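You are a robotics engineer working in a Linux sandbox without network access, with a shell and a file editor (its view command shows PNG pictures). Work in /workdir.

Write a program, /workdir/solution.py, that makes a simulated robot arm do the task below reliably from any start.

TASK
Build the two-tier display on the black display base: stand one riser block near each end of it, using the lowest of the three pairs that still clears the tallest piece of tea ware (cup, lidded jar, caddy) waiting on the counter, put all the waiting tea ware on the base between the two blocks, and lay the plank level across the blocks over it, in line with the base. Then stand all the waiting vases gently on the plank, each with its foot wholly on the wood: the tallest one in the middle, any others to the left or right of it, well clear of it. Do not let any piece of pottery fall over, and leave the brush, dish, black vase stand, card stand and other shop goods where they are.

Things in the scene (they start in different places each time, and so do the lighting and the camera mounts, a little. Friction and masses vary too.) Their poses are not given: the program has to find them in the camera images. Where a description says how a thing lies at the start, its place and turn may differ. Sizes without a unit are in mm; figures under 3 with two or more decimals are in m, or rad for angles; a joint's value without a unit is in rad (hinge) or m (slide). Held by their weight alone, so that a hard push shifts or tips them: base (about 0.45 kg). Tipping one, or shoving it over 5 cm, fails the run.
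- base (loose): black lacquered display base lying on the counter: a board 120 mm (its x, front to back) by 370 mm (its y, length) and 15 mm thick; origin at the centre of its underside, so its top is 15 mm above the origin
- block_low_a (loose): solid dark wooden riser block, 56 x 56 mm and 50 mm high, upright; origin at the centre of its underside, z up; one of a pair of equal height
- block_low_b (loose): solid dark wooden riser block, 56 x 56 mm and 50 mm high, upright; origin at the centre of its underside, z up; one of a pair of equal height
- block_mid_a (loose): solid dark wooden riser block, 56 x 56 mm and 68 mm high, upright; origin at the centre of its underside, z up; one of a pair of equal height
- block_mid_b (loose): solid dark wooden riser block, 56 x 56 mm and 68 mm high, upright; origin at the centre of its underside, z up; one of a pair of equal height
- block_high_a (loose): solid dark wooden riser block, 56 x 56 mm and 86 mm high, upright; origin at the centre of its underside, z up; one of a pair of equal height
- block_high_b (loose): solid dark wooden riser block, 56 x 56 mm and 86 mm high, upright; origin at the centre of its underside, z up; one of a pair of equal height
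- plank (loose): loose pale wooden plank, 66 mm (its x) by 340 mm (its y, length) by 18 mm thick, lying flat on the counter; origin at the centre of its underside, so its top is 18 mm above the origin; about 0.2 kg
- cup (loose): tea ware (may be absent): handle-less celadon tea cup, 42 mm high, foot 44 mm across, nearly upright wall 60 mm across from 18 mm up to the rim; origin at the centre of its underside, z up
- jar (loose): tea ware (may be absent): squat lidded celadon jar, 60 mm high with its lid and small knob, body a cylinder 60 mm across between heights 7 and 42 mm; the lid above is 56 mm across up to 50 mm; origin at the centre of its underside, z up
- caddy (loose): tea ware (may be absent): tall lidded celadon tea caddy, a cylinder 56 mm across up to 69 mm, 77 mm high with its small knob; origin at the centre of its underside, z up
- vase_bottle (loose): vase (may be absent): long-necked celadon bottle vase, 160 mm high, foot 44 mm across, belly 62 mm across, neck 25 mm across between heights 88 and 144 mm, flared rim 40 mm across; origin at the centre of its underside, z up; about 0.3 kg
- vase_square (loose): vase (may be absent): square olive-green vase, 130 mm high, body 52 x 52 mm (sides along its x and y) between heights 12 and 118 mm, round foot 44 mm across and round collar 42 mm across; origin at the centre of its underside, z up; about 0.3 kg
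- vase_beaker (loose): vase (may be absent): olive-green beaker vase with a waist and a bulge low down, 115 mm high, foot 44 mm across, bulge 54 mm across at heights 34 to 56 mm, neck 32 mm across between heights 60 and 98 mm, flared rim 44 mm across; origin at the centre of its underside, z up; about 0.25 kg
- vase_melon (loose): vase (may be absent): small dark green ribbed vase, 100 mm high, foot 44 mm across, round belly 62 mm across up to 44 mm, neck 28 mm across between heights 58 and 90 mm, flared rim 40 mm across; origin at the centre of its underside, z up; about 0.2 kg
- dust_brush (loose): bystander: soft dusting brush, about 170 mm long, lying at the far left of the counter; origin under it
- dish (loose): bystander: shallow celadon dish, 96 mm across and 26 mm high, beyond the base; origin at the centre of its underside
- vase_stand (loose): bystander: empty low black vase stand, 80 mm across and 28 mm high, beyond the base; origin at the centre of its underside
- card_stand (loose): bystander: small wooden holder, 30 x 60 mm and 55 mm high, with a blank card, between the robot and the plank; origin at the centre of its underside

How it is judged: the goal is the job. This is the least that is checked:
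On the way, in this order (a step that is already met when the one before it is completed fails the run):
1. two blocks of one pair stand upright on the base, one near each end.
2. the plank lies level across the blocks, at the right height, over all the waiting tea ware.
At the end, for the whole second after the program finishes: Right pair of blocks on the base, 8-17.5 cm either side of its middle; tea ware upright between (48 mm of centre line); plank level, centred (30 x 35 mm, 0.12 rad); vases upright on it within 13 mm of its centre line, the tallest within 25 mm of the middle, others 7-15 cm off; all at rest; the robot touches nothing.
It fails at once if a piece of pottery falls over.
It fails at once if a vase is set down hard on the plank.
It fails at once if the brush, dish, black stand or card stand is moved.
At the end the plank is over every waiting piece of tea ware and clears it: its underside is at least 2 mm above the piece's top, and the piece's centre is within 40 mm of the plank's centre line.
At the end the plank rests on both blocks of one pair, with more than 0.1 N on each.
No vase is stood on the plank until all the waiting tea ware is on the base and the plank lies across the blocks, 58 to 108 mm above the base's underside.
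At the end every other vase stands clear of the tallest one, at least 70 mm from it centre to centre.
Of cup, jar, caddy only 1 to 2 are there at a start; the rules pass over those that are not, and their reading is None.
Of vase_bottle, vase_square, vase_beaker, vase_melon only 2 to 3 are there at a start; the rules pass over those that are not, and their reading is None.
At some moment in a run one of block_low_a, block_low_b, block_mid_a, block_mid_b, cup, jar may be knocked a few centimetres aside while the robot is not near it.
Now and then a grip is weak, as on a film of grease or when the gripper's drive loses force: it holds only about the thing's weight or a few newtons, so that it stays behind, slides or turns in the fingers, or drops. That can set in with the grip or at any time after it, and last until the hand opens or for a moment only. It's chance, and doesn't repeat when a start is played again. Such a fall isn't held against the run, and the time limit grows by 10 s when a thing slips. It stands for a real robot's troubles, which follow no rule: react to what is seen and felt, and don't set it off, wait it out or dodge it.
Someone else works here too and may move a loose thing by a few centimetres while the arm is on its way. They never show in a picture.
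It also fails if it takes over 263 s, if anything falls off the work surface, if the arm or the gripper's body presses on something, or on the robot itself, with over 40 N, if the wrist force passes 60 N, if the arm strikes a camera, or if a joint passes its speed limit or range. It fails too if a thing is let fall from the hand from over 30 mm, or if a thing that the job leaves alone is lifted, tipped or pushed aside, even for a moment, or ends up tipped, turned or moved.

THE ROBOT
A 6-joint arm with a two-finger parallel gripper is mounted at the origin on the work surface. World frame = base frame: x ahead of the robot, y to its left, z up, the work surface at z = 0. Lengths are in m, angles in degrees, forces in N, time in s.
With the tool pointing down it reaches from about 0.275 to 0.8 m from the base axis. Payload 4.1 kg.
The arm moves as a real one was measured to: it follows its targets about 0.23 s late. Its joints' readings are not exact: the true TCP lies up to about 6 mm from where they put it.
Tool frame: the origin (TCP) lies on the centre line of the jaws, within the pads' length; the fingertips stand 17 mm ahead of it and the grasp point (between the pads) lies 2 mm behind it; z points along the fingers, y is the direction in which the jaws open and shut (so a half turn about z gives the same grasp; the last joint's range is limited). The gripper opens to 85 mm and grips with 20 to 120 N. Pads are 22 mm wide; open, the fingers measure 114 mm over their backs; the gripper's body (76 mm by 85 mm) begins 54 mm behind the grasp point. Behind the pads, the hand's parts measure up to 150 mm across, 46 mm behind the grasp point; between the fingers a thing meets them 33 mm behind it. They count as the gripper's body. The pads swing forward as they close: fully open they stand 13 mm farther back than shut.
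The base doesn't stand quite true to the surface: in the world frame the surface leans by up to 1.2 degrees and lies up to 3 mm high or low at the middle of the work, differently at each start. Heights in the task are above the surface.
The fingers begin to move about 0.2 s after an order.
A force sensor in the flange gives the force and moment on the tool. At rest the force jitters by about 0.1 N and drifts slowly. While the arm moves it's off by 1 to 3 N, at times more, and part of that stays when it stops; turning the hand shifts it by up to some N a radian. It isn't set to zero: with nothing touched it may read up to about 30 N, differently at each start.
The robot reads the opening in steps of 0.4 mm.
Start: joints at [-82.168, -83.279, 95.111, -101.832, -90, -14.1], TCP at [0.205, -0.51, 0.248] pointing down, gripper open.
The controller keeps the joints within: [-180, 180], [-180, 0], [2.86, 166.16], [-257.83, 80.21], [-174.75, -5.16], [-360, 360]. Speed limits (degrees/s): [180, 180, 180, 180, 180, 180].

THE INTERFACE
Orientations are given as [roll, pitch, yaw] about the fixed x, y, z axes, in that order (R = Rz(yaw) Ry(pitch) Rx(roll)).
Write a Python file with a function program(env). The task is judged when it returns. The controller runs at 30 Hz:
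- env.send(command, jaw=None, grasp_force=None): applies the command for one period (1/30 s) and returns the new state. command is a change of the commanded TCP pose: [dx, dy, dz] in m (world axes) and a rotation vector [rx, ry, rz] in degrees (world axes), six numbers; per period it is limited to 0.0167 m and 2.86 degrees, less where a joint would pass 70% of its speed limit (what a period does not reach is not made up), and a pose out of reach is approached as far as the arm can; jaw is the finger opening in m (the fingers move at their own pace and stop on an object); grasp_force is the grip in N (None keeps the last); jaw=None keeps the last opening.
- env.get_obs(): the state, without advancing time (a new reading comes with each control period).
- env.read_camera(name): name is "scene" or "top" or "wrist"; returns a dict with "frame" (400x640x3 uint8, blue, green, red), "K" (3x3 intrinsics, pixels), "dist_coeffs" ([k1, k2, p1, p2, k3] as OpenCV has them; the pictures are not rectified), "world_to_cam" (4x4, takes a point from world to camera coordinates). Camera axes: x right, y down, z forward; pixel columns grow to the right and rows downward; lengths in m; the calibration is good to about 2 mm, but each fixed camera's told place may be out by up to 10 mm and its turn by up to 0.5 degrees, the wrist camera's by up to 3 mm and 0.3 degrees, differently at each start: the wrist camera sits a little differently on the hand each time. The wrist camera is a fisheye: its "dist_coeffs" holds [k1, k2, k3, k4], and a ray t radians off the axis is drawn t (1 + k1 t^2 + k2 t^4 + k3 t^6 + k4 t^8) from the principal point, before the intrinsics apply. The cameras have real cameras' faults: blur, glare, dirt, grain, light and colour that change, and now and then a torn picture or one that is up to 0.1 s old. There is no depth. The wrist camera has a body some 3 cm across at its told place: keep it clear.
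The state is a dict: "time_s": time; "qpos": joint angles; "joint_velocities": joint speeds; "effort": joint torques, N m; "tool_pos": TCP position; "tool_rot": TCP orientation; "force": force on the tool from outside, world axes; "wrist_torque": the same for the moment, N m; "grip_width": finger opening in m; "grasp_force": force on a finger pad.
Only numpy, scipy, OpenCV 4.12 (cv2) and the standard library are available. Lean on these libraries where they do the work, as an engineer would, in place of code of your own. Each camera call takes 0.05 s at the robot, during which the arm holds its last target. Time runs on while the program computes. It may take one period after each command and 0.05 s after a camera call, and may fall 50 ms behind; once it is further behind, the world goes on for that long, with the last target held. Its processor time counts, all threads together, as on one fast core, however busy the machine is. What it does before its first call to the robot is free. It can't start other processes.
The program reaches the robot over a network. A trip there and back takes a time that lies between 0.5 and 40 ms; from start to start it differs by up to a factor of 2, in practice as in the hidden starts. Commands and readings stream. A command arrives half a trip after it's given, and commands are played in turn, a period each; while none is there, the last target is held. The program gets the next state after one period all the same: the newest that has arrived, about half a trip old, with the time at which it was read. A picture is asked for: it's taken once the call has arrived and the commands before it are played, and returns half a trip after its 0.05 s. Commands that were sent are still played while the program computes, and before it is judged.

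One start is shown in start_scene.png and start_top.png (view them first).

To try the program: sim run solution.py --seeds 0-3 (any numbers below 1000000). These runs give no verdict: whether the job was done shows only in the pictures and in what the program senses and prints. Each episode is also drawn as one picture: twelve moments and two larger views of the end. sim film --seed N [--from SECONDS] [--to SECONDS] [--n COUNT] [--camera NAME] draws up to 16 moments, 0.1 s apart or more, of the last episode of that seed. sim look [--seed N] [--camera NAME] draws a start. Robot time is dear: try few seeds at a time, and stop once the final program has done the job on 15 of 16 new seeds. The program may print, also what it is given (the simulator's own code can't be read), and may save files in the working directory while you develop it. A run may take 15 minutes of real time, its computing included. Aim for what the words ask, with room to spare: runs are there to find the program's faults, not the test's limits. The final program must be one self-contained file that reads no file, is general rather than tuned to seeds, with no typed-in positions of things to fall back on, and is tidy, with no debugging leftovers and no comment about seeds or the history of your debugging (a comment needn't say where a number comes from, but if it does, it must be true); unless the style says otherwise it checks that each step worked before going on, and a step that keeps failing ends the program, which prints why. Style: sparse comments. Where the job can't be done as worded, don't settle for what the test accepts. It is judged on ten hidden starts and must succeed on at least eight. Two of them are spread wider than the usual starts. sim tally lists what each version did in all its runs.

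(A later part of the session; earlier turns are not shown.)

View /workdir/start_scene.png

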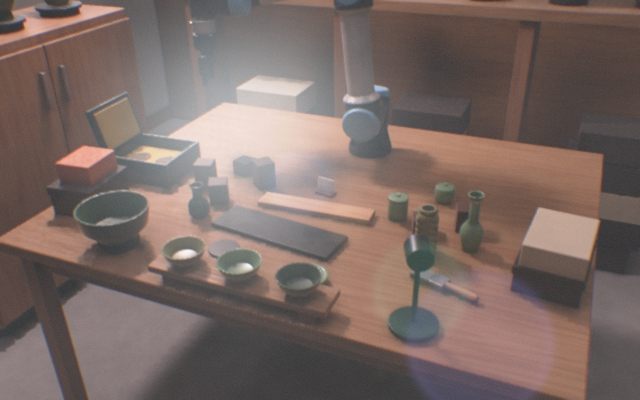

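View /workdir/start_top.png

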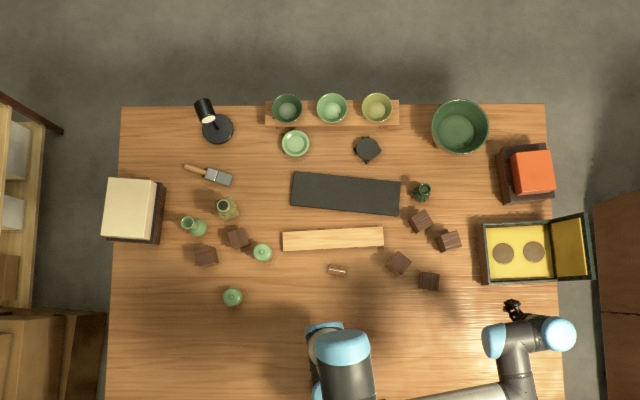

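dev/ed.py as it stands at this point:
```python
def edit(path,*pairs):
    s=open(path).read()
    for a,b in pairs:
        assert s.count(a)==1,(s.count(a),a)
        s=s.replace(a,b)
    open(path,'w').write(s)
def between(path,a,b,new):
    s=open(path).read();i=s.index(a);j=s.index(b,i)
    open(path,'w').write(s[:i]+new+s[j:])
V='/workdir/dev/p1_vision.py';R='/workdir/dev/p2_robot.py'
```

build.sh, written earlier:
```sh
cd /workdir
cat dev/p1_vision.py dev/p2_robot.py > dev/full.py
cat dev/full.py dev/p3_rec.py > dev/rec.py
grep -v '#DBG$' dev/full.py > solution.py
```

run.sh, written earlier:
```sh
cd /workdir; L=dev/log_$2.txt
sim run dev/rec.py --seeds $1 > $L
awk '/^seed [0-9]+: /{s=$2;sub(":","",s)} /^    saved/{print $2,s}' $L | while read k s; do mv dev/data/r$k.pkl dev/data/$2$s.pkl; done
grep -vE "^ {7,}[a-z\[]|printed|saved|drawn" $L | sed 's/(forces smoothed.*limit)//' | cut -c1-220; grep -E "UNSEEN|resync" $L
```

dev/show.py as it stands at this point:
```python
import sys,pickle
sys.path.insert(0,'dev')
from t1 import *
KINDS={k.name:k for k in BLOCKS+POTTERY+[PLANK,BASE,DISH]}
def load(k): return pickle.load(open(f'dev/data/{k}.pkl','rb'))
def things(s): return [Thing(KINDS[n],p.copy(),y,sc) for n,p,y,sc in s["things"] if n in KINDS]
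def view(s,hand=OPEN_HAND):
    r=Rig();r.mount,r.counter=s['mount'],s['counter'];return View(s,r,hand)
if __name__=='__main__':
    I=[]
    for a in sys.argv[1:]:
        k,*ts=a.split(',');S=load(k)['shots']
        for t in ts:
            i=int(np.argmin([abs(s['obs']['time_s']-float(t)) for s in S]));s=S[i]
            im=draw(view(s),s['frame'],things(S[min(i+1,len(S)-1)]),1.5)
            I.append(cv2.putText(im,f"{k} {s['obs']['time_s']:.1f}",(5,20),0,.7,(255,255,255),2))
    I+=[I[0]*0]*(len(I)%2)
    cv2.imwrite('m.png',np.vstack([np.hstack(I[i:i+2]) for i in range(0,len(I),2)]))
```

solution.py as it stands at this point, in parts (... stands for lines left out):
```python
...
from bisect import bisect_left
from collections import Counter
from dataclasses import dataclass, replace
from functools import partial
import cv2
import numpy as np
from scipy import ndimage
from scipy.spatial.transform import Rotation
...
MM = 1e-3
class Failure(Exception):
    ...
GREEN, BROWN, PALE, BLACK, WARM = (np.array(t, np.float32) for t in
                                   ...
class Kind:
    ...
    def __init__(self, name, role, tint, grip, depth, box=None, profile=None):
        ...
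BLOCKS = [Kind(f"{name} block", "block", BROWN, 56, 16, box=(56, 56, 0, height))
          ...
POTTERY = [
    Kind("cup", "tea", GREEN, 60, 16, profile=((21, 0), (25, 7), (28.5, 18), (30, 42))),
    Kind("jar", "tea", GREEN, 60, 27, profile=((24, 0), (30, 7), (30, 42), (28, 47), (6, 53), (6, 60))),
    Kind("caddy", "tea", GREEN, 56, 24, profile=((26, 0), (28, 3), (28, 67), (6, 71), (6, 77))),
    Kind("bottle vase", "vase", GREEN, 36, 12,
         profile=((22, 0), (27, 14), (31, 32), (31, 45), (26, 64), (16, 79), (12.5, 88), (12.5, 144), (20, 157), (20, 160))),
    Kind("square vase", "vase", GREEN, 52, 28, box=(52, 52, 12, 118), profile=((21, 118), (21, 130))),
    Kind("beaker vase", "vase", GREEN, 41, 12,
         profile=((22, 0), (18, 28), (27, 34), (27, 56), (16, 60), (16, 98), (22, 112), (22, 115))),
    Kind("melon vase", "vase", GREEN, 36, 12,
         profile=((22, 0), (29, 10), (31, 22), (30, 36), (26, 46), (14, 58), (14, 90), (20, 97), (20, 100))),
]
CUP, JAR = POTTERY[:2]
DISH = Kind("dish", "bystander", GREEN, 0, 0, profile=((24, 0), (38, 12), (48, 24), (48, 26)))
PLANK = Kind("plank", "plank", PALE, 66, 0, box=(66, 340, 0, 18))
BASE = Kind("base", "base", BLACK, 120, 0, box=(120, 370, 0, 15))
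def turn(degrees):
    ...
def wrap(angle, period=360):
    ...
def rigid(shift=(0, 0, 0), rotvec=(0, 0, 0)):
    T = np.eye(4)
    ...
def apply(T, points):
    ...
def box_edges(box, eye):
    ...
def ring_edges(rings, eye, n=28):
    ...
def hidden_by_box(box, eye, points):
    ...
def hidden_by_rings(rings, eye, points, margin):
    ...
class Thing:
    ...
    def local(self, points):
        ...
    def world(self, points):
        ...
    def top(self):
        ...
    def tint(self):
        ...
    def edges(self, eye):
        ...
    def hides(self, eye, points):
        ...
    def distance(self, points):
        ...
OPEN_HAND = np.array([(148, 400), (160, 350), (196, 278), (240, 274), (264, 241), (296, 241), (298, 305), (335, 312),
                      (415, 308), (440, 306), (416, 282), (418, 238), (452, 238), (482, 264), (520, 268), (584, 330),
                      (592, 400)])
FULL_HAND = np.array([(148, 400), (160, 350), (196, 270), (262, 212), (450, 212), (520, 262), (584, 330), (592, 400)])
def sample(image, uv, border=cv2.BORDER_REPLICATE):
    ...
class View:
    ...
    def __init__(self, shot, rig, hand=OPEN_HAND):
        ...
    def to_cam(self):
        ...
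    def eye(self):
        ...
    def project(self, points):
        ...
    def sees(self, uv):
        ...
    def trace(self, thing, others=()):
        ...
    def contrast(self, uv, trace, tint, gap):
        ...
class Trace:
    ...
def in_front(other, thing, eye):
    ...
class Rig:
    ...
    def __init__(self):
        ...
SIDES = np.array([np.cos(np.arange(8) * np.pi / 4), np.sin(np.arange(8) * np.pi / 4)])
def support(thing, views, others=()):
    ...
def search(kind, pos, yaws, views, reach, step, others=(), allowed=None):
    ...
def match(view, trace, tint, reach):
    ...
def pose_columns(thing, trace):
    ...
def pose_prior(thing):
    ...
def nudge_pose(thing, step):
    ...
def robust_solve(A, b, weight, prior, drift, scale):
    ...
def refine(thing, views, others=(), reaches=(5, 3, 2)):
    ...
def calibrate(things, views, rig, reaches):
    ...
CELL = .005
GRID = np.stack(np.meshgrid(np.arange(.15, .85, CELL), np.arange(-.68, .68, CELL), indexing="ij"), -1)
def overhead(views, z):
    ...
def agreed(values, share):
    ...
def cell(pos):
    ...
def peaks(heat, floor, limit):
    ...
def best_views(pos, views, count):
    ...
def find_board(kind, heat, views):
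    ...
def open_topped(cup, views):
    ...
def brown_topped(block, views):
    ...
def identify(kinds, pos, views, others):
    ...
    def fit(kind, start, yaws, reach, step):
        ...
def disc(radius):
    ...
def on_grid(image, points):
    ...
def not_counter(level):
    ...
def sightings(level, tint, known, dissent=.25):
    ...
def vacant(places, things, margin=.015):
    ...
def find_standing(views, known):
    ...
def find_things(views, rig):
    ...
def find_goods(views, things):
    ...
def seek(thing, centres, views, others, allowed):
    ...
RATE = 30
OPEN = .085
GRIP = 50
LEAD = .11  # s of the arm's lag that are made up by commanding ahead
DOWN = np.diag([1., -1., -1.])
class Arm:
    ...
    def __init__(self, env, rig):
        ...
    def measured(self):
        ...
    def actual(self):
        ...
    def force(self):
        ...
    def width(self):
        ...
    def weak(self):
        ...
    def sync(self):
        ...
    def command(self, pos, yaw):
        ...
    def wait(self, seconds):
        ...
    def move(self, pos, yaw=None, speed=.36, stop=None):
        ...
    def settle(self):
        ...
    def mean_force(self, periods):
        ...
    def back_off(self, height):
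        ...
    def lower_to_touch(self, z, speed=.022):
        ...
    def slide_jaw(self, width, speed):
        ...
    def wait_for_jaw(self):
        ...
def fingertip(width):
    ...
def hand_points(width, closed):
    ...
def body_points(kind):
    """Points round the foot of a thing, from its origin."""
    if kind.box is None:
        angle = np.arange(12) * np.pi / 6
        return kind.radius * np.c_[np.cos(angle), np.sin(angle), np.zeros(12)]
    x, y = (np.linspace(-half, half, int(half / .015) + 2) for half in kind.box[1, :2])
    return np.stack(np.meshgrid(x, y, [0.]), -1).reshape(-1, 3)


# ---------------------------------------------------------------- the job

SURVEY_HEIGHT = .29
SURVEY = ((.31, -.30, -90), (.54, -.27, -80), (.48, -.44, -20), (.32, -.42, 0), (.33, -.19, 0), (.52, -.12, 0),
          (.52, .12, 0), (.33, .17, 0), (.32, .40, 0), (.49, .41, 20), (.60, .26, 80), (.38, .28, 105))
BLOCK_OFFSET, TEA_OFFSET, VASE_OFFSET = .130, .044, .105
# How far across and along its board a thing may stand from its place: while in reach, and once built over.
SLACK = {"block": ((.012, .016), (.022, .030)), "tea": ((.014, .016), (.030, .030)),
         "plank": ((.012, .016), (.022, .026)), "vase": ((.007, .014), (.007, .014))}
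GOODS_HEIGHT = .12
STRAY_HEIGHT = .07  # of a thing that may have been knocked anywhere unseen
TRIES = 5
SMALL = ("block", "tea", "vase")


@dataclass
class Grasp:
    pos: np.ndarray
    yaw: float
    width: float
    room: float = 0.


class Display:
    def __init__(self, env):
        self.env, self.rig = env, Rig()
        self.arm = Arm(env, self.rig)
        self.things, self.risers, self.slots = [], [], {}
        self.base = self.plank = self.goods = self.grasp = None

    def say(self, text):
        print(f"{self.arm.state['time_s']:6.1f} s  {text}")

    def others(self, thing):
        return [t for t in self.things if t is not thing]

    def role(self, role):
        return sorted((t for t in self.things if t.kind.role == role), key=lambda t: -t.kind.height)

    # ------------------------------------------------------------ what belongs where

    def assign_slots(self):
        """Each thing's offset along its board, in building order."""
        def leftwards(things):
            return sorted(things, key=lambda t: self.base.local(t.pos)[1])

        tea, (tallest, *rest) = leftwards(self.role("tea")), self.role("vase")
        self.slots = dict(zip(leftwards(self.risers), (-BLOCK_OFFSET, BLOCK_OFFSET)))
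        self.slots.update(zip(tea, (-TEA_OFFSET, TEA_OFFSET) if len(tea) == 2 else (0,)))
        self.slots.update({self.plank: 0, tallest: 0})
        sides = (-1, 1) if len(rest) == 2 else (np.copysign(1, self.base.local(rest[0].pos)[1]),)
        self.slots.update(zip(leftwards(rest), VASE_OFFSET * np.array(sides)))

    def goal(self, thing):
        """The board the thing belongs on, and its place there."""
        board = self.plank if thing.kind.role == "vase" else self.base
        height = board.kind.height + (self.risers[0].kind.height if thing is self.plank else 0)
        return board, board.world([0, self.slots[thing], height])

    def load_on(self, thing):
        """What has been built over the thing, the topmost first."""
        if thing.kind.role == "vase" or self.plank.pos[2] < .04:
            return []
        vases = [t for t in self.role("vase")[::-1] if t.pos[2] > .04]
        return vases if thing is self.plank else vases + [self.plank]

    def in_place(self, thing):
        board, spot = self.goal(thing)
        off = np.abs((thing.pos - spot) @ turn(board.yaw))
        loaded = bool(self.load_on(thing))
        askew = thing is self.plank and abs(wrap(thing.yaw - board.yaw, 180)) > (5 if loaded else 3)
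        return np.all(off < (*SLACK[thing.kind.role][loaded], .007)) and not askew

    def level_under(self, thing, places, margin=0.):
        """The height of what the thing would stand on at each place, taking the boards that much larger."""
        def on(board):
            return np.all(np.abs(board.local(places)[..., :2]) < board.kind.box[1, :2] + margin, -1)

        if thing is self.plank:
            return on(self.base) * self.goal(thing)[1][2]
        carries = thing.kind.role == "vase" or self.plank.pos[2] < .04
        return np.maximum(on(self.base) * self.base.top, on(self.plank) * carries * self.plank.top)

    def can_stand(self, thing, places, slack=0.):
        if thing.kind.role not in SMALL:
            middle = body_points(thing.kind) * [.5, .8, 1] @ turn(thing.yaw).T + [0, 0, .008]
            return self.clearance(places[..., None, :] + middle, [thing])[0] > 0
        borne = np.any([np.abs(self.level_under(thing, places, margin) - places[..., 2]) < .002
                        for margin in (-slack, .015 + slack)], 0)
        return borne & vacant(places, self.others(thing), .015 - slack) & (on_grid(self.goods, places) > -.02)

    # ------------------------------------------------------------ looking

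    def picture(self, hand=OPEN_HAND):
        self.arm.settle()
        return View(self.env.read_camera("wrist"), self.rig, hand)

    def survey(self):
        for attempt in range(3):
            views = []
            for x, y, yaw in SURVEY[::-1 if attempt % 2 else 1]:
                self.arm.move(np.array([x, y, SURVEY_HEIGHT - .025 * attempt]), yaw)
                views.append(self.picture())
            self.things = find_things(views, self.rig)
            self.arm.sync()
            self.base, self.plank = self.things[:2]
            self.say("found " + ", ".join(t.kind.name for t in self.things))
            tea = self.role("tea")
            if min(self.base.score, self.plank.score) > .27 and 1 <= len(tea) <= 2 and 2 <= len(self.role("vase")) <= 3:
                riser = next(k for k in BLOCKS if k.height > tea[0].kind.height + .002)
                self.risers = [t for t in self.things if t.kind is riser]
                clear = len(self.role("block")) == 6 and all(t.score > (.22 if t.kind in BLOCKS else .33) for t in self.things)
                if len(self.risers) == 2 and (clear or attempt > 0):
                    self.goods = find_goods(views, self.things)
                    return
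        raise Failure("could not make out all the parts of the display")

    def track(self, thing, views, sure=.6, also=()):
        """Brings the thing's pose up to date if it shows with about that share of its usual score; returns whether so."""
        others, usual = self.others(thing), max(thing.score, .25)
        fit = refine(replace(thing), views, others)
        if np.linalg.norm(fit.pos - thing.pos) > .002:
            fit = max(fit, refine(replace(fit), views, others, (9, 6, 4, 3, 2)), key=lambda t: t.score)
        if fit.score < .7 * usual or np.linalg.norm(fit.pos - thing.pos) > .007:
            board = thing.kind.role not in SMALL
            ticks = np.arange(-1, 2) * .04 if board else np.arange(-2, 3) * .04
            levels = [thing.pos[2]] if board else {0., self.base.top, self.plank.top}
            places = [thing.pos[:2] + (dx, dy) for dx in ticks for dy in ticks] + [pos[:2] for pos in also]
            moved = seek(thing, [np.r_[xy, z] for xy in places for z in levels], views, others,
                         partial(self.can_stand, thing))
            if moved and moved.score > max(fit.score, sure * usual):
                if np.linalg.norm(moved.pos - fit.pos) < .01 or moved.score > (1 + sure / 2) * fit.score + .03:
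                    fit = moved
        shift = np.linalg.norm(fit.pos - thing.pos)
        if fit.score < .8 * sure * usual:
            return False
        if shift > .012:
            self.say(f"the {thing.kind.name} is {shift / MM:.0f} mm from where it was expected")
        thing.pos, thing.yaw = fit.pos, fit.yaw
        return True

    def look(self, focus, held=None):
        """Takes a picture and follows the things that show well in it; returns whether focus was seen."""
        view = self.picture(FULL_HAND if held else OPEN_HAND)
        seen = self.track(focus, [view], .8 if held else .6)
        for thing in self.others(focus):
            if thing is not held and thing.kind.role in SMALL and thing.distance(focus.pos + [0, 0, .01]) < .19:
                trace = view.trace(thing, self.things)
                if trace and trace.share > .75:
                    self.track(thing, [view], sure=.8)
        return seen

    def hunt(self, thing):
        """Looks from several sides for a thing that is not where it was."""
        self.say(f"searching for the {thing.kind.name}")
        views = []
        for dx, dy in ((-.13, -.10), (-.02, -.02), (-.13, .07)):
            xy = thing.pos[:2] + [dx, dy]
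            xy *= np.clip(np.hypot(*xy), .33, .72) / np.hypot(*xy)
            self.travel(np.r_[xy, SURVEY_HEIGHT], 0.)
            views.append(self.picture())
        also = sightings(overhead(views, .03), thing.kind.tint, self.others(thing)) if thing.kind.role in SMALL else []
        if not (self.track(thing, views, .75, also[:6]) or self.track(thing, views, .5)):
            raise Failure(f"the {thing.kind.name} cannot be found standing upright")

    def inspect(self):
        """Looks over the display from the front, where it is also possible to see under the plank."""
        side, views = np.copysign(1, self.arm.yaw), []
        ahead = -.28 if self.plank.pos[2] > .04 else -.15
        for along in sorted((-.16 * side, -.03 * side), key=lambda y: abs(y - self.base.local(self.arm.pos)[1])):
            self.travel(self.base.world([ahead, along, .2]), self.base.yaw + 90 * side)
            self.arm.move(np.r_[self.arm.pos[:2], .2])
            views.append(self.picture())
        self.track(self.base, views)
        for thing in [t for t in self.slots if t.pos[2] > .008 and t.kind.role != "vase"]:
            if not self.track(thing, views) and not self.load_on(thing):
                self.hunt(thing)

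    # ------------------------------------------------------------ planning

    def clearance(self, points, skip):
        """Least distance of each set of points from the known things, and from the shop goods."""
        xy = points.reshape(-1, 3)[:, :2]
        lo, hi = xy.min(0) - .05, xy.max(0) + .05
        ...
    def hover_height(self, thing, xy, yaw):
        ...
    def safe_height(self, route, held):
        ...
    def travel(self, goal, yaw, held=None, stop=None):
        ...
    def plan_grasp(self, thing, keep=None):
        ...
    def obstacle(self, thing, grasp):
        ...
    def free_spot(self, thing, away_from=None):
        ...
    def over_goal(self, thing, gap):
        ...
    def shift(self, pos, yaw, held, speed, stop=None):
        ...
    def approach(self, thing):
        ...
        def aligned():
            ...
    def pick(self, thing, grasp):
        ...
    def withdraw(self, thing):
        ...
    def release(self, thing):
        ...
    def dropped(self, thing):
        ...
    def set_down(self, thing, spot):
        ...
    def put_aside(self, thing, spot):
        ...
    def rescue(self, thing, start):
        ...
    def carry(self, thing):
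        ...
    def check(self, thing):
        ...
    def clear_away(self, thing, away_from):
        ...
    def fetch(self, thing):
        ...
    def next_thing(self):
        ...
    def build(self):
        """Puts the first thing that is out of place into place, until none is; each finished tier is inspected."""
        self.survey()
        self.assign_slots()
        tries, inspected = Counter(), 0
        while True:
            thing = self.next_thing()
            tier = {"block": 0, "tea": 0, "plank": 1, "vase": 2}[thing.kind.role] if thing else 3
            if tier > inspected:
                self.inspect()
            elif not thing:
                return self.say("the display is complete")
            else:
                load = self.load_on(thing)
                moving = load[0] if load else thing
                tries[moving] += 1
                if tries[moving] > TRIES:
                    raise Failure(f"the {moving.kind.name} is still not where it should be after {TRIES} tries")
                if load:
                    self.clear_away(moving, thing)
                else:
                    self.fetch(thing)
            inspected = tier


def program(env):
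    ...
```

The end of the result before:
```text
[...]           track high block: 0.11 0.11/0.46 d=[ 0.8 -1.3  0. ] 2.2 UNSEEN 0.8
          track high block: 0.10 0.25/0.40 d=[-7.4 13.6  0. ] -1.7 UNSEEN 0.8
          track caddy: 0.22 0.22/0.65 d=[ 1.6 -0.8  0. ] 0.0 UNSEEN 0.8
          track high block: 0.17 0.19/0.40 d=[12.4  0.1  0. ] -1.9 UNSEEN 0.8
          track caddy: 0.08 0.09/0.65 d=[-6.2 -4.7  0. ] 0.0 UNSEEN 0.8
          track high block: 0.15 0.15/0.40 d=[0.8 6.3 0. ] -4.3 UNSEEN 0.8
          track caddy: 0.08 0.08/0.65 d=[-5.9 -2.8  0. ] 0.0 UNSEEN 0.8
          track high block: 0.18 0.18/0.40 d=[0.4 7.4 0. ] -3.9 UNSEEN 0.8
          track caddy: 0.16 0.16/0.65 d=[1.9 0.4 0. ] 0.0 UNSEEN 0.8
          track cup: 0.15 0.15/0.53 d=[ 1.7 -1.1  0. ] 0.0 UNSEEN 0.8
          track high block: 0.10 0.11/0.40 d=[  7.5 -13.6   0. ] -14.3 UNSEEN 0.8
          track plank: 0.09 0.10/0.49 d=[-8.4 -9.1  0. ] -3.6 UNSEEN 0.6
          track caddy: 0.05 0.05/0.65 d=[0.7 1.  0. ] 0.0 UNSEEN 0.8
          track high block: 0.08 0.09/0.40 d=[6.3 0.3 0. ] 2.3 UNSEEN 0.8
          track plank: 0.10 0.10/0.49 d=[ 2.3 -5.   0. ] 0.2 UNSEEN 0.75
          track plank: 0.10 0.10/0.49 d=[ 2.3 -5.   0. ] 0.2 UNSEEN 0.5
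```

```bash
cd /workdir; cat > dev/t10.py <<'E'
import sys
sys.path.insert(0,'dev')
from show import *
I=[]
for k,ts in (('e12',(113.2,114.8)),('e19',(188.5,190.3))):
    S=load(k)['shots']
    for t in ts:
        i=int(np.argmin([abs(s['obs']['time_s']-t) for s in S]));s=S[i];T=things(s);v=view(s)
        I.append(draw(v,s['frame'],T,1.5));tr=v.trace(T[1],T);print(k,t,tr and tr.share,support(T[1],[v],T))
    S=S
I+= [cv2.resize(np.clip(128+view(s).colour[...,c]*150,0,255).astype(np.uint8),None,fx=1.5,fy=1.5)[...,None].repeat(3,2) for s in [min(load('e12')['shots'],key=lambda s:abs(s['obs']['time_s']-113.2))] for c in (0,1)]
cv2.imwrite('m.png',np.vstack([np.hstack(I[i:i+2]) for i in range(0,len(I),2)]))
E
python3 dev/t10.py; awk '/^seed 12: /,/saved/' dev/log_e.txt | sed -n '/95.0 s/,/116.9/p' | grep -v grasp; awk '/^seed 19: /,/saved/' dev/log_e.txt | sed -n '/167.5 s/,/204.1/p' | grep -v grasp; for f in dev/log_[cde].txt; do grep -B5 "display is complete" $f | grep track; done | awk '{$1="";print}' | cut -d'd' -f1-3 | head -90
```

View /workdir/m.png

```text
e12 113.2 0.5967741935483871 0.261737744200382
e12 114.8 0.5161290322580645 0.22185862855459101
e19 188.5 0.5 0.27703872707613203
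e19 190.3 0.47580645161290325 0.25284093414223824
      95.0 s  fetching the plank
          track plank: 0.52 0.52/0.41 d=[ 0.4 -0.5  0. ] 0.1
          track caddy: 0.70 0.70/0.62 d=[ 0.4 -0.8  0. ] 0.0
          track jar: 0.72 0.72/0.59 d=[ 0.7 -0.4  0. ] 0.0
          track plank: 0.56 0.56/0.41 d=[0.4 0.7 0. ] -0.0
          track caddy: 0.64 0.64/0.62 d=[0.5 0.3 0. ] 0.0
          track jar: 0.70 0.70/0.59 d=[0.9 0.4 0. ] 0.0
          touch at -1.9 mm, push 6.8
          then -1.9 mm, push 6.4
          closed 0.0648 force 52.6 dF [0.666 1.903 9.461]
          track base: 0.42 0.42/0.52 d=[-0.4  0.   0. ] -0.5
          touch at 1.5 mm, push 4.3
          then 1.5 mm, push 4.1
          track plank: 0.67 0.67/0.41 d=[ 0.8 -0.2  0. ] 0.0
          off [ 0.8 -0.1  0. ] 0.0
          track base: 0.45 0.45/0.52 d=[-1.4  0.1  0. ] 0.3
          track high block: 0.60 0.60/0.41 d=[ 0.7 -1.8  0. ] -3.8
          track high block: 0.47 0.47/0.47 d=[2.8 0.  0. ] 2.7
          track caddy: 0.67 0.67/0.62 d=[-3.1 -0.1  0. ] 0.0
          track jar: 0.61 0.61/0.59 d=[-3.5 -0.6  0. ] 0.0
          track plank: 0.26 0.47/0.41 d=[21.5 -2.1  0. ] 0.1
     114.8 s  the plank is 22 mm from where it was expected
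     114.8 s  fetching the plank
          track plank: 0.06 0.68/0.41 d=[-21.6   2.6   0. ] -0.2
     116.9 s  the plank is 22 mm from where it was expected
     167.5 s  fetching the square vase
          track square vase: 0.47 0.47/0.57 d=[ 0.1 -1.7  0. ] 0.1
          track low block: 0.44 0.44/0.47 d=[ 1.9 -0.9  0. ] 0.8
          track square vase: 0.50 0.50/0.57 d=[0.1 0.3 0. ] -0.6
          track low block: 0.46 0.46/0.47 d=[-0.7  0.2  0. ] 0.2
          closed 0.0513 force 52.9 dF [0.291 0.583 1.769]
          track plank: 0.65 0.65/0.49 d=[0.2 1.2 0. ] 0.0
          touch at -0.6 mm, push 4.3
          then -0.6 mm, push 4.9
          track square vase: 0.49 0.49/0.57 d=[0.6 0.7 0. ] -0.5
          off [0.5 0.8 0. ] -0.7
          track base: 0.41 0.41/0.50 d=[-0.3  0.4  0. ] -0.0
          track high block: 0.55 0.55/0.46 d=[-0.4  0.5  0. ] 1.2
          track high block: 0.47 0.47/0.40 d=[1.1 0.1 0. ] 0.7
          track cup: 0.60 0.60/0.53 d=[0.2 0.3 0. ] 0.0
          track caddy: 0.59 0.59/0.65 d=[-0.1  0.1  0. ] 0.0
          track plank: 0.27 0.39/0.49 d=[81.8 -1.6  0. ] 0.6
     190.3 s  the plank is 82 mm from where it was expected
     190.3 s  moving the beaker vase out of the way of the plank
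          track beaker vase: 0.52 0.52/0.55 d=[0.1 0.3 0. ] 0.0
          track bottle vase: 0.64 0.64/0.60 d=[-0.   0.6  0. ] 0.0
          closed 0.0395 force 49.9 dF [0.202 1.12  2.454]
          touch at 0.4 mm, push 4.1
          then 0.3 mm, push 2.8
          track beaker vase: 0.59 0.59/0.55 d=[ 1.1 -0.5  0. ] 0.0
          track cup: 0.14 0.14/0.53 d=[2.  0.2 0. ] 0.0 UNSEEN 0.8
          track high block: 0.11 0.11/0.46 d=[ 0.8 -1.3  0. ] 2.2 UNSEEN 0.8
     204.1 s  moving the square vase out of the way of the plank
 high block: 0.49 0.49/0.47 d=[ 0.9 -1. -0. ] -0.8
 high block: 0.41 0.41/0.46 d=[ 0.2 -0.8 -0. ] -0.6
 caddy: 0.67 0.67/0.66 
 jar: 0.68 0.68/0.65 d=[-0. 0. 0.] 0.0
 plank: 0.55 0.55/0.55 d=[ 0.8 -1.8 0. ] 0.4
 base: 0.43 0.43/0.47 d=[ 2.3 -0.4 -0. ] -0.1
 low block: 0.38 0.38/0.45 d=[-0. 0.3 0. ] 0.0
 low block: 0.46 0.46/0.41 d=[ 0.1 -0.6 -0. ] -1.1
 cup: 0.61 0.61/0.61 d=[ 0.3 -0.1 -0. ] 0.0
 plank: 0.47 0.47/0.50 d=[-0. -2. 0.] 0.1
 mid block: 0.34 0.34/0.35 d=[ 0.3 -1. 0. ] -3.1
 mid block: 0.51 0.51/0.32 d=[0.3 0.6 0. ] 0.7
 jar: 0.52 0.52/0.61 d=[-0.2 0.1 0. ] 0.0
 cup: 0.57 0.57/0.67 d=[-0.2 -0. 0. ] 0.0
 plank: 0.39 0.39/0.53 d=[5. 2. 0.] 0.6
 base: 0.44 0.44/0.50 d=[ 0.6 -0.3 -0. ] -0.3
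 high block: 0.48 0.48/0.36 d=[-0.4 -0.2 0. ] -0.5
 high block: 0.43 0.43/0.44 d=[ 0.2 -1.3 -0. ] -1.2
 caddy: 0.63 0.63/0.57 
 plank: 0.46 0.46/0.51 d=[ 3.5 -2.4 0. ] 0.2
 mid block: 0.58 0.58/0.41 d=[0.3 0. 0. ] 0.5
 mid block: 0.61 0.61/0.36 d=[0.1 0.2 0. ] -0.2
 cup: 0.44 0.44/0.70 d=[ 2.1 -1.6 0. ] 0.0
 jar: 0.30 0.30/0.60 d=[ 3.2 -0.7 0. ] 0.0
 plank: 0.48 0.48/0.53 d=[-0.2 -2. 0. ] 0.2
 high block: 0.39 0.39/0.41 d=[ 0.7 -1.5 0. ] -2.9
 high block: 0.40 0.40/0.44 d=[0.5 0.4 0. ] -0.0
 caddy: 0.56 0.56/0.60 
 cup: 0.58 0.58/0.64 d=[0.3 0.2 0. ] 0.0
 plank: 0.31 0.31/0.40 d=[3.8 1.1 0. ] 0.4
 mid block: 0.55 0.55/0.47 d=[-0.1 -0.3 0. ] -0.6
 mid block: 0.50 0.50/0.46 d=[ 0.6 -3.2 0. ] -4.4
 cup: 0.66 0.66/0.61 d=[-0.1 0.2 0. ] 0.0
 jar: 0.67 0.67/0.58 d=[-0.4 0.2 0. ] 0.0
 plank: 0.44 0.44/0.45 d=[-1.1 -1.7 0. ] 0.6
 base: 0.39 0.39/0.47 d=[ 2.7 -0.7 0. ] -0.1
 mid block: 0.44 0.44/0.27 d=[0.6 0.5 0. ] 3.7
 mid block: 0.23 0.23/0.36 d=[-3. 0.6 0. ] 0.4
 jar: 0.41 0.41/0.61 d=[1. 0.4 0. ] 0.0
 plank: 0.36 0.36/0.49 d=[-0.6 -0.9 0. ] 1.2
 mid block: 0.58 0.58/0.51 d=[ 4.2 -2.1 0. ] 2.7
 mid block: 0.59 0.59/0.50 d=[3.9 1.7 0. ] 2.7
 cup: 0.66 0.66/0.65 d=[-0.3 0.2 0. ] 0.0
 jar: 0.66 0.66/0.58 d=[-0.2 0.1 0. ] 0.0
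 plank: 0.35 0.36/0.42 d=[2.6 1.1 0. ] -0.1
 base: 0.47 0.47/0.45 d=[ 0.5 -0.1 0. ] -0.0
 mid block: 0.51 0.51/0.37 d=[0.1 0. 0. ] -0.0
 mid block: 0.49 0.49/0.43 d=[ 0.1 -0. 0. ] 1.1
 jar: 0.59 0.59/0.60 d=[-0.3 -0. 0. ] 0.0
 plank: 0.48 0.48/0.49 d=[-0.1 -2.2 0. ] -0.1
 base: 0.43 0.43/0.51 d=[-0.4 0. 0. ] 0.1
 mid block: 0.52 0.52/0.38 d=[-0.1 -0.3 0. ] -1.1
 mid block: 0.48 0.48/0.40 d=[ 0.3 -0.6 0. ] -1.1
 jar: 0.64 0.64/0.60 d=[-0.2 0.1 0. ] 0.0
 plank: 0.42 0.42/0.47 d=[-3.3 -1.5 0. ] -0.2
 high block: 0.42 0.42/0.41 d=[-0.4 -0. 0. ] 0.1
 high block: 0.24 0.24/0.32 d=[-1.3 0.2 0. ] -0.1
 cup: 0.54 0.54/0.62 d=[0. 0. 0.] 0.0
 caddy: 0.49 0.49/0.52 
 plank: 0.28 0.28/0.52 d=[ 0.2 -1.6 0. ] -0.3
 high block: 0.54 0.54/0.46 d=[ 0.1 -0.5 0. ] -0.2
 high block: 0.44 0.44/0.43 d=[2. 0.3 0. ] -0.1
 jar: 0.71 0.71/0.61 d=[-0.2 -0. 0. ] 0.0
 caddy: 0.69 0.69/0.65 
 plank: 0.48 0.48/0.57 d=[-0.1 -1.8 0. ] 0.1
```

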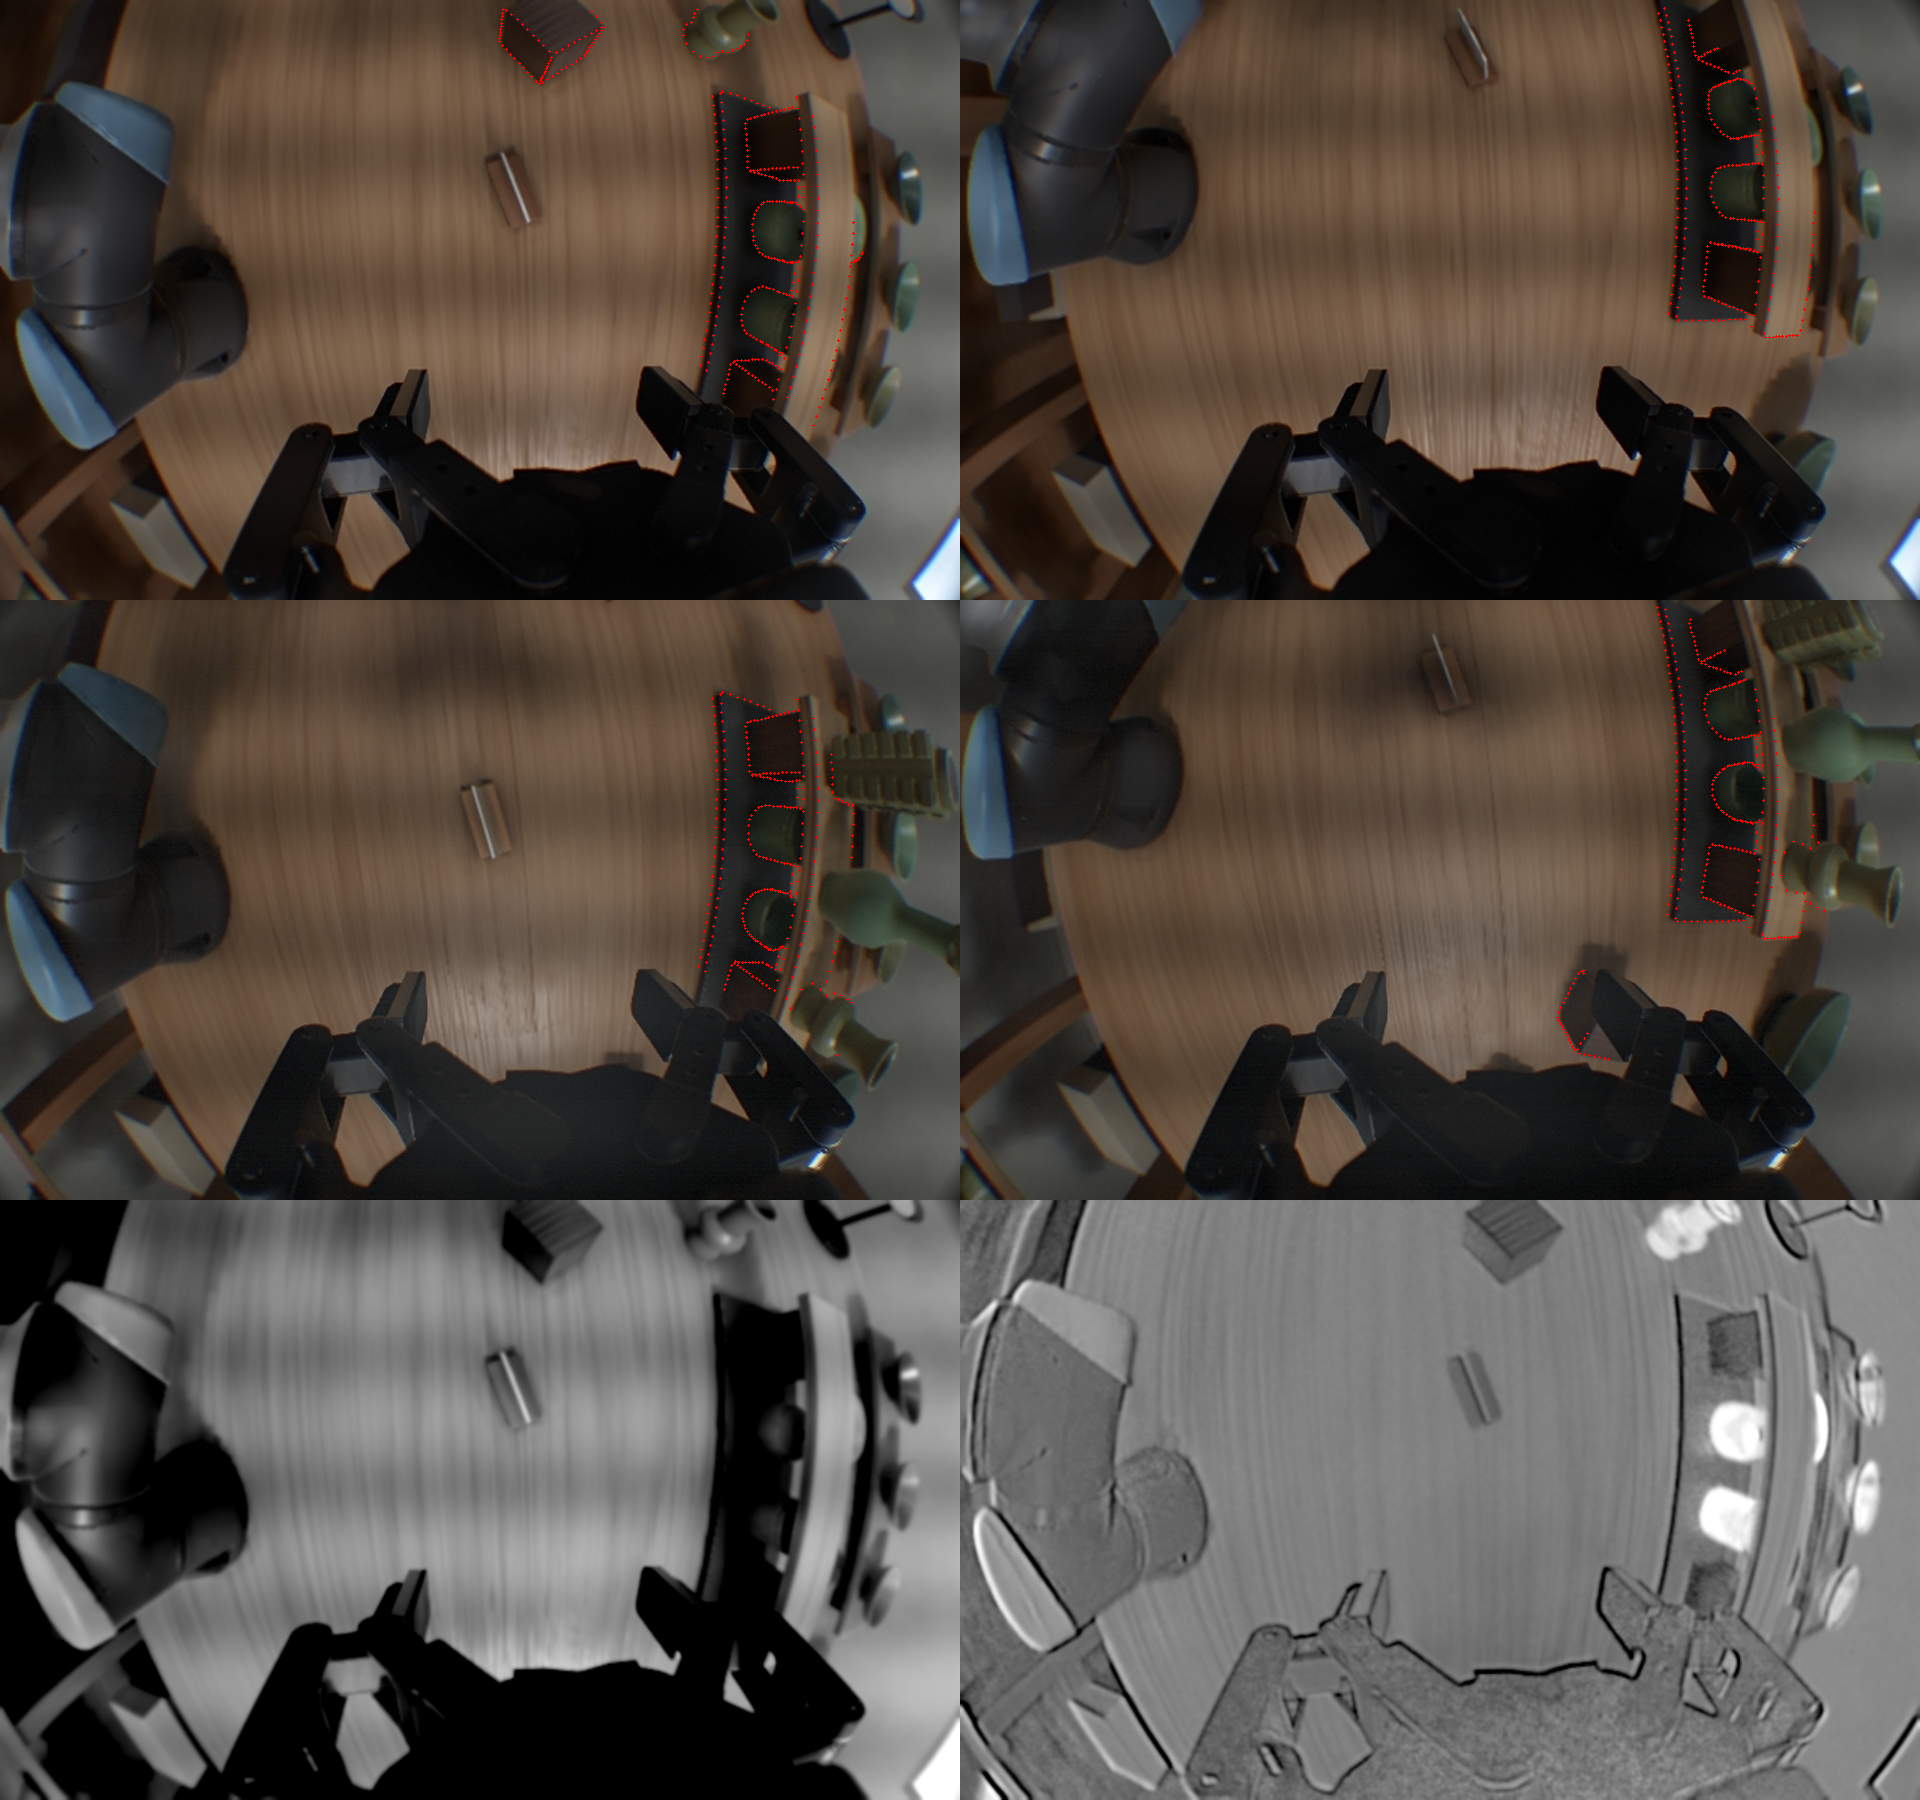

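```bash
cd /workdir/dev; python3 - <<'E'
from ed import *
between(R,"    def inspect(","    # ------------------------------------------------------------ planning",'''    def front_views(self, distance):
        side, views = np.copysign(1, self.arm.yaw), []
        for along in sorted((-.16 * side, -.03 * side), key=lambda y: abs(y - self.base.local(self.arm.pos)[1])):
            self.travel(self.base.world([-distance, along, .2]), self.base.yaw + 90 * side)
            self.arm.move(np.r_[self.arm.pos[:2], .2])
            views.append(self.picture())
        return views

    def inspect(self):
        """Looks over the lower tier from the front, from where it shows even under the plank."""
        covered = self.plank.pos[2] > .04
        views = self.front_views(.28 if covered else .15)
        self.track(self.base, views, .8)
        for thing in self.risers + self.role("tea"):
            before = thing.pos, thing.yaw
            if not self.track(thing, views, .8 if covered else .6) and not covered:
                self.hunt(thing)
            if covered and not self.in_place(thing):
                # Taking the display down again calls for a second opinion.
                thing.pos, thing.yaw = before
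                self.track(thing, views + self.front_views(.21), .7)

''')
edit(R,('''            if thing is not held and thing.kind.role in SMALL and thing.distance(focus.pos + [0, 0, .01]) < .19:
''','''            near = thing.distance(focus.pos + [0, 0, .01]) < .19
            if near and thing is not held and thing.kind.role in SMALL and not self.load_on(thing):
'''),
('''        if thing.kind.role == "vase" or self.plank.pos[2] < .04:
            return []''','''        if thing not in self.slots or thing.kind.role == "vase" or self.plank.pos[2] < .04:
            return []'''))
E
sh build.sh; cd ..; mv dev/data/r0.pkl dev/data/f16.pkl; python3 - <<'E'
import pickle,numpy as np
for k,ts in (('f16',(78.2,88.8)),('e19',(83.4,150.4)),('e20',(31.4,55.3))):
    S=pickle.load(open(f'dev/data/{k}.pkl','rb'))['states']
    for t in ts: print(k,' '.join(f"{s['tool_pos'][2]*1000:.0f}:{s['grasp_force']:.0f}" for s in S[::2] if t-.7<s['time_s']<t+2))
E
grep -A4 "is weak" dev/log_e.txt | grep -E "weak|at "; sh dev/run.sh 12,19,21-26 f
```

```text
f16 34:0 34:0 34:0 34:0 34:0 34:0 34:12 34:52 34:52 34:53 34:44 35:10 36:8 38:7 40:7 40:7 40:7 40:7 40:7 39:7 39:8 38:8 38:8 37:8 37:8 37:8 36:8 36:9 35:9 35:9 35:9 34:9 34:8 34:8 33:8 33:8 33:8 32:8 32:8 31:8 31:8
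f16 34:0 34:0 34:0 34:0 34:0 34:12 34:52 34:52 34:53 34:44 35:13 36:11 38:56 40:56 40:56 40:56 40:56 39:56 39:56 38:56 38:56 38:56 37:56 37:57 37:57 37:57 37:57 37:56 37:56 37:56 37:56 37:0 37:0 37:0 37:0 37:0 37:0 37:0 37:0 37:0
e19 103:53 118:53 135:53 153:53 172:53 190:53 206:53 219:53 228:53 233:53 235:29 236:18 236:54 234:54 231:54 224:54 216:54 206:54 197:54 187:54 177:54 168:54 158:54 148:54 139:54 129:54 119:54 110:54 101:54 95:54 92:54 91:54 90:54 90:54 90:54 90:54 89:54 88:54 86:54 85:54 84:54
e19 103:0 103:0 103:0 103:48 103:50 103:50 103:50 103:50 104:50 106:50 110:50 113:21 117:55 120:52 121:52 122:52 122:52 122:52 121:52 120:52 119:52 118:52 117:52 116:52 115:52 114:52 113:52 112:52 111:52 110:52 110:54 110:54 110:53 110:53 110:53 110:53 110:53 110:53 110:0 110:0 110:0
e20 74:0 74:0 74:0 74:0 74:0 74:53 74:53 74:53 74:53 74:38 75:30 77:30 79:30 80:30 80:30 80:30 79:30 79:30 78:30 78:30 77:30 77:30 77:30 76:30 76:30 76:30 75:30 75:30 75:30 74:29 74:29 74:29 74:29 74:29 74:29 74:29 74:29 74:0 74:0 74:0
e20 69:0 69:0 69:0 69:0 69:0 69:1 69:24 70:54 70:54 70:54 70:50 70:30 71:28 73:28 74:28 75:28 75:28 75:28 74:28 74:28 73:28 73:28 73:28 72:28 72:28 71:28 71:28 71:28 70:28 70:28 70:28 69:28 69:28 69:27 69:27 69:27 69:27 69:27 69:0 70:0 70:0
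      83.4 s  the grip on the caddy is weak
          at [0.564 0.409 0.175] 0.0553
          touch at 3.2 mm, push 4.1
     150.4 s  the grip on the beaker vase is weak
          at [ 0.606 -0.308  0.021] 0.04029
          touch at 7.0 mm, push 8.8
      31.4 s  the grip on the high block is weak
          at [ 0.302 -0.357  0.007] 0.055695
          touch at 0.2 mm, push 4.8
      55.3 s  the grip on the high block is weak
          at [0.446 0.236 0.007] 0.055695
          touch at 0.3 mm, push 4.0
seed 12: ran (172.27 s, 7.27 s of it while the program computed)
  peaks : {'wrist_N': 15.28, 'joint_speed': 0.51}; upsets: ['block_low_b knocked at 14.6 s']
      17.6 s  found base, plank, dish, bottle vase, caddy, jar, beaker vase, high block, low block, mid block, high block, mid block, low block
      17.6 s  fetching the high block
      31.1 s  the grip on the high block is weak
      34.4 s  the high block was not felt to touch down
      36.6 s  fetching the high block
      50.3 s  fetching the high block
      56.9 s  the grip on the high block is weak
      60.2 s  the high block was not felt to touch down
      62.4 s  fetching the high block
      77.0 s  fetching the caddy
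      94.3 s  fetching the jar
     114.6 s  fetching the plank
     134.5 s  fetching the bottle vase
     151.1 s  fetching the beaker vase
     152.6 s  the low block is 73 mm from where it was expected
     170.8 s  the display is complete
seed 19: ran (192.49 s, 7.79 s of it while the program computed)
  peaks : {'wrist_N': 18.6, 'joint_speed': 0.51}; upsets: ['cup knocked at 11.9 s']
      17.6 s  found base, plank, dish, caddy, beaker vase, bottle vase, square vase, cup, low block, mid block, high block, high block, mid block, low block
      17.6 s  fetching the high block
      41.9 s  fetching the high block
      50.1 s  the grip on the high block is weak
      55.5 s  fetching the high block
      68.8 s  fetching the cup
      85.1 s  fetching the caddy
     106.8 s  fetching the plank
     126.9 s  fetching the bottle vase
     142.6 s  fetching the beaker vase
     149.8 s  the grip on the beaker vase is weak
     154.8 s  fetching the beaker vase
     168.2 s  fetching the square vase
     190.9 s  the display is complete
seed 21: ran (179.17 s, 7.6 s of it while the program computed)
  peaks : {'wrist_N': 16.51, 'joint_speed': 0.51}; upsets: ['block_low_b knocked at 39.1 s']
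      17.6 s  found base, plank, dish, cup, jar, bottle vase, beaker vase, square vase, mid block, high block, low block, high block, mid block, low block
      17.6 s  fetching the mid block
      41.9 s  fetching the mid block
      44.1 s  the low block is 49 mm from where it was expected
      59.3 s  fetching the cup
      75.1 s  fetching the jar
      96.1 s  fetching the plank
     115.8 s  fetching the bottle vase
     121.7 s  the grip on the bottle vase is weak
     124.7 s  fetching the bottle vase
     138.4 s  fetching the square vase
     156.2 s  fetching the beaker vase
     177.7 s  the display is complete
seed 22: ran (150.7 s, 6.04 s of it while the program computed)
  peaks : {'wrist_N': 21.11, 'joint_speed': 0.51}
      17.6 s  found base, plank, dish, jar, caddy, beaker vase, melon vase, mid block, low block, high block, low block, mid block, high block
      17.6 s  fetching the high block
      38.9 s  fetching the high block
      55.2 s  fetching the caddy
      71.9 s  fetching the jar
      92.2 s  fetching the plank
     111.9 s  fetching the beaker vase
     127.8 s  fetching the melon vase
     149.2 s  the display is complete
seed 23: ran (147.57 s, 6.25 s of it while the program computed)
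  peaks : {'wrist_N': 12.77, 'joint_speed': 0.51}; upsets: ['block_low_a was moved 27 mm at 13.7 s', 'block_mid_b knocked at 31.8 s']
      17.6 s  found base, plank, cup, melon vase, square vase, high block, high block, mid block, mid block, low block, low block
      17.6 s  fetching the low block
      39.8 s  fetching the low block
      57.4 s  fetching the cup
      78.9 s  fetching the plank
      86.8 s  the grip on the plank is weak
      90.9 s  fetching the plank
     109.3 s  fetching the square vase
     125.4 s  fetching the melon vase
     146.1 s  the display is complete
seed 24: ran (160.34 s, 6.08 s of it while the program computed)
  peaks : {'wrist_N': 17.9, 'joint_speed': 0.51}; upsets: ['block_low_b knocked at 28.8 s', 'block_low_a was moved 35 mm at 89.9 s']
      17.6 s  found base, plank, jar, beaker vase, caddy, square vase, mid block, high block, high block, low block, low block, mid block
      17.6 s  fetching the high block
      37.9 s  fetching the high block
      54.4 s  fetching the caddy
      70.1 s  fetching the jar
      90.8 s  fetching the plank
      99.3 s  the grip on the plank is weak
     103.3 s  fetching the plank
     122.0 s  fetching the square vase
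     138.1 s  fetching the beaker vase
     158.9 s  the display is complete
seed 25: ran (135.7 s, 5.64 s of it while the program computed)
  peaks : {'wrist_N': 17.19, 'joint_speed': 0.51}
      17.6 s  found base, plank, dish, cup, bottle vase, square vase, mid block, low block, high block, low block, high block, mid block
      17.6 s  fetching the low block
      38.9 s  fetching the low block
      57.1 s  fetching the cup
      77.5 s  fetching the plank
      97.6 s  fetching the bottle vase
     113.6 s  fetching the square vase
     134.3 s  the display is complete
seed 26: ran (193.58 s, 13.53 s of it while the program computed)
  peaks : {'wrist_N': 19.25, 'joint_speed': 0.52}; upsets: ['block_low_a knocked at 52.8 s']
      17.6 s  found base, plank, dish, cup, jar, beaker vase, bottle vase, square vase, high block, mid block, low block, low block, mid block, high block
      40.5 s  found base, plank, dish, cup, bottle vase, jar, beaker vase, square vase, high block, mid block, low block, mid block, low block, high block
      40.5 s  fetching the mid block
      61.4 s  fetching the mid block
      79.0 s  fetching the jar
      96.7 s  fetching the cup
     118.6 s  fetching the plank
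     138.6 s  fetching the bottle vase
     155.4 s  fetching the beaker vase
     170.7 s  fetching the square vase
     192.0 s  the display is complete
8 run
          track base: 0.34 0.34/0.53 d=[-1.  -0.5  0. ] -0.0 UNSEEN 0.8
          track melon vase: 0.23 0.23/0.48 d=[-1.8  1.5  0. ] -0.0 UNSEEN 0.8
          track base: 0.00 0.00/0.47 d=[-3.  -0.3  0. ] -0.1 UNSEEN 0.8
          track high block: 0.13 0.13/0.19 d=[-4.4  0.1  0. ] -2.7 UNSEEN 0.8
          track high block: 0.06 0.08/0.19 d=[-5.  -0.2  0. ] -2.1 UNSEEN 0.8
          track low block: 0.05 0.06/0.22 d=[ 3.2 -8.2  0. ] 4.5 UNSEEN 0.8
          track high block: 0.11 0.11/0.19 d=[-1.7  0.6  0. ] 1.2 UNSEEN 0.8
```

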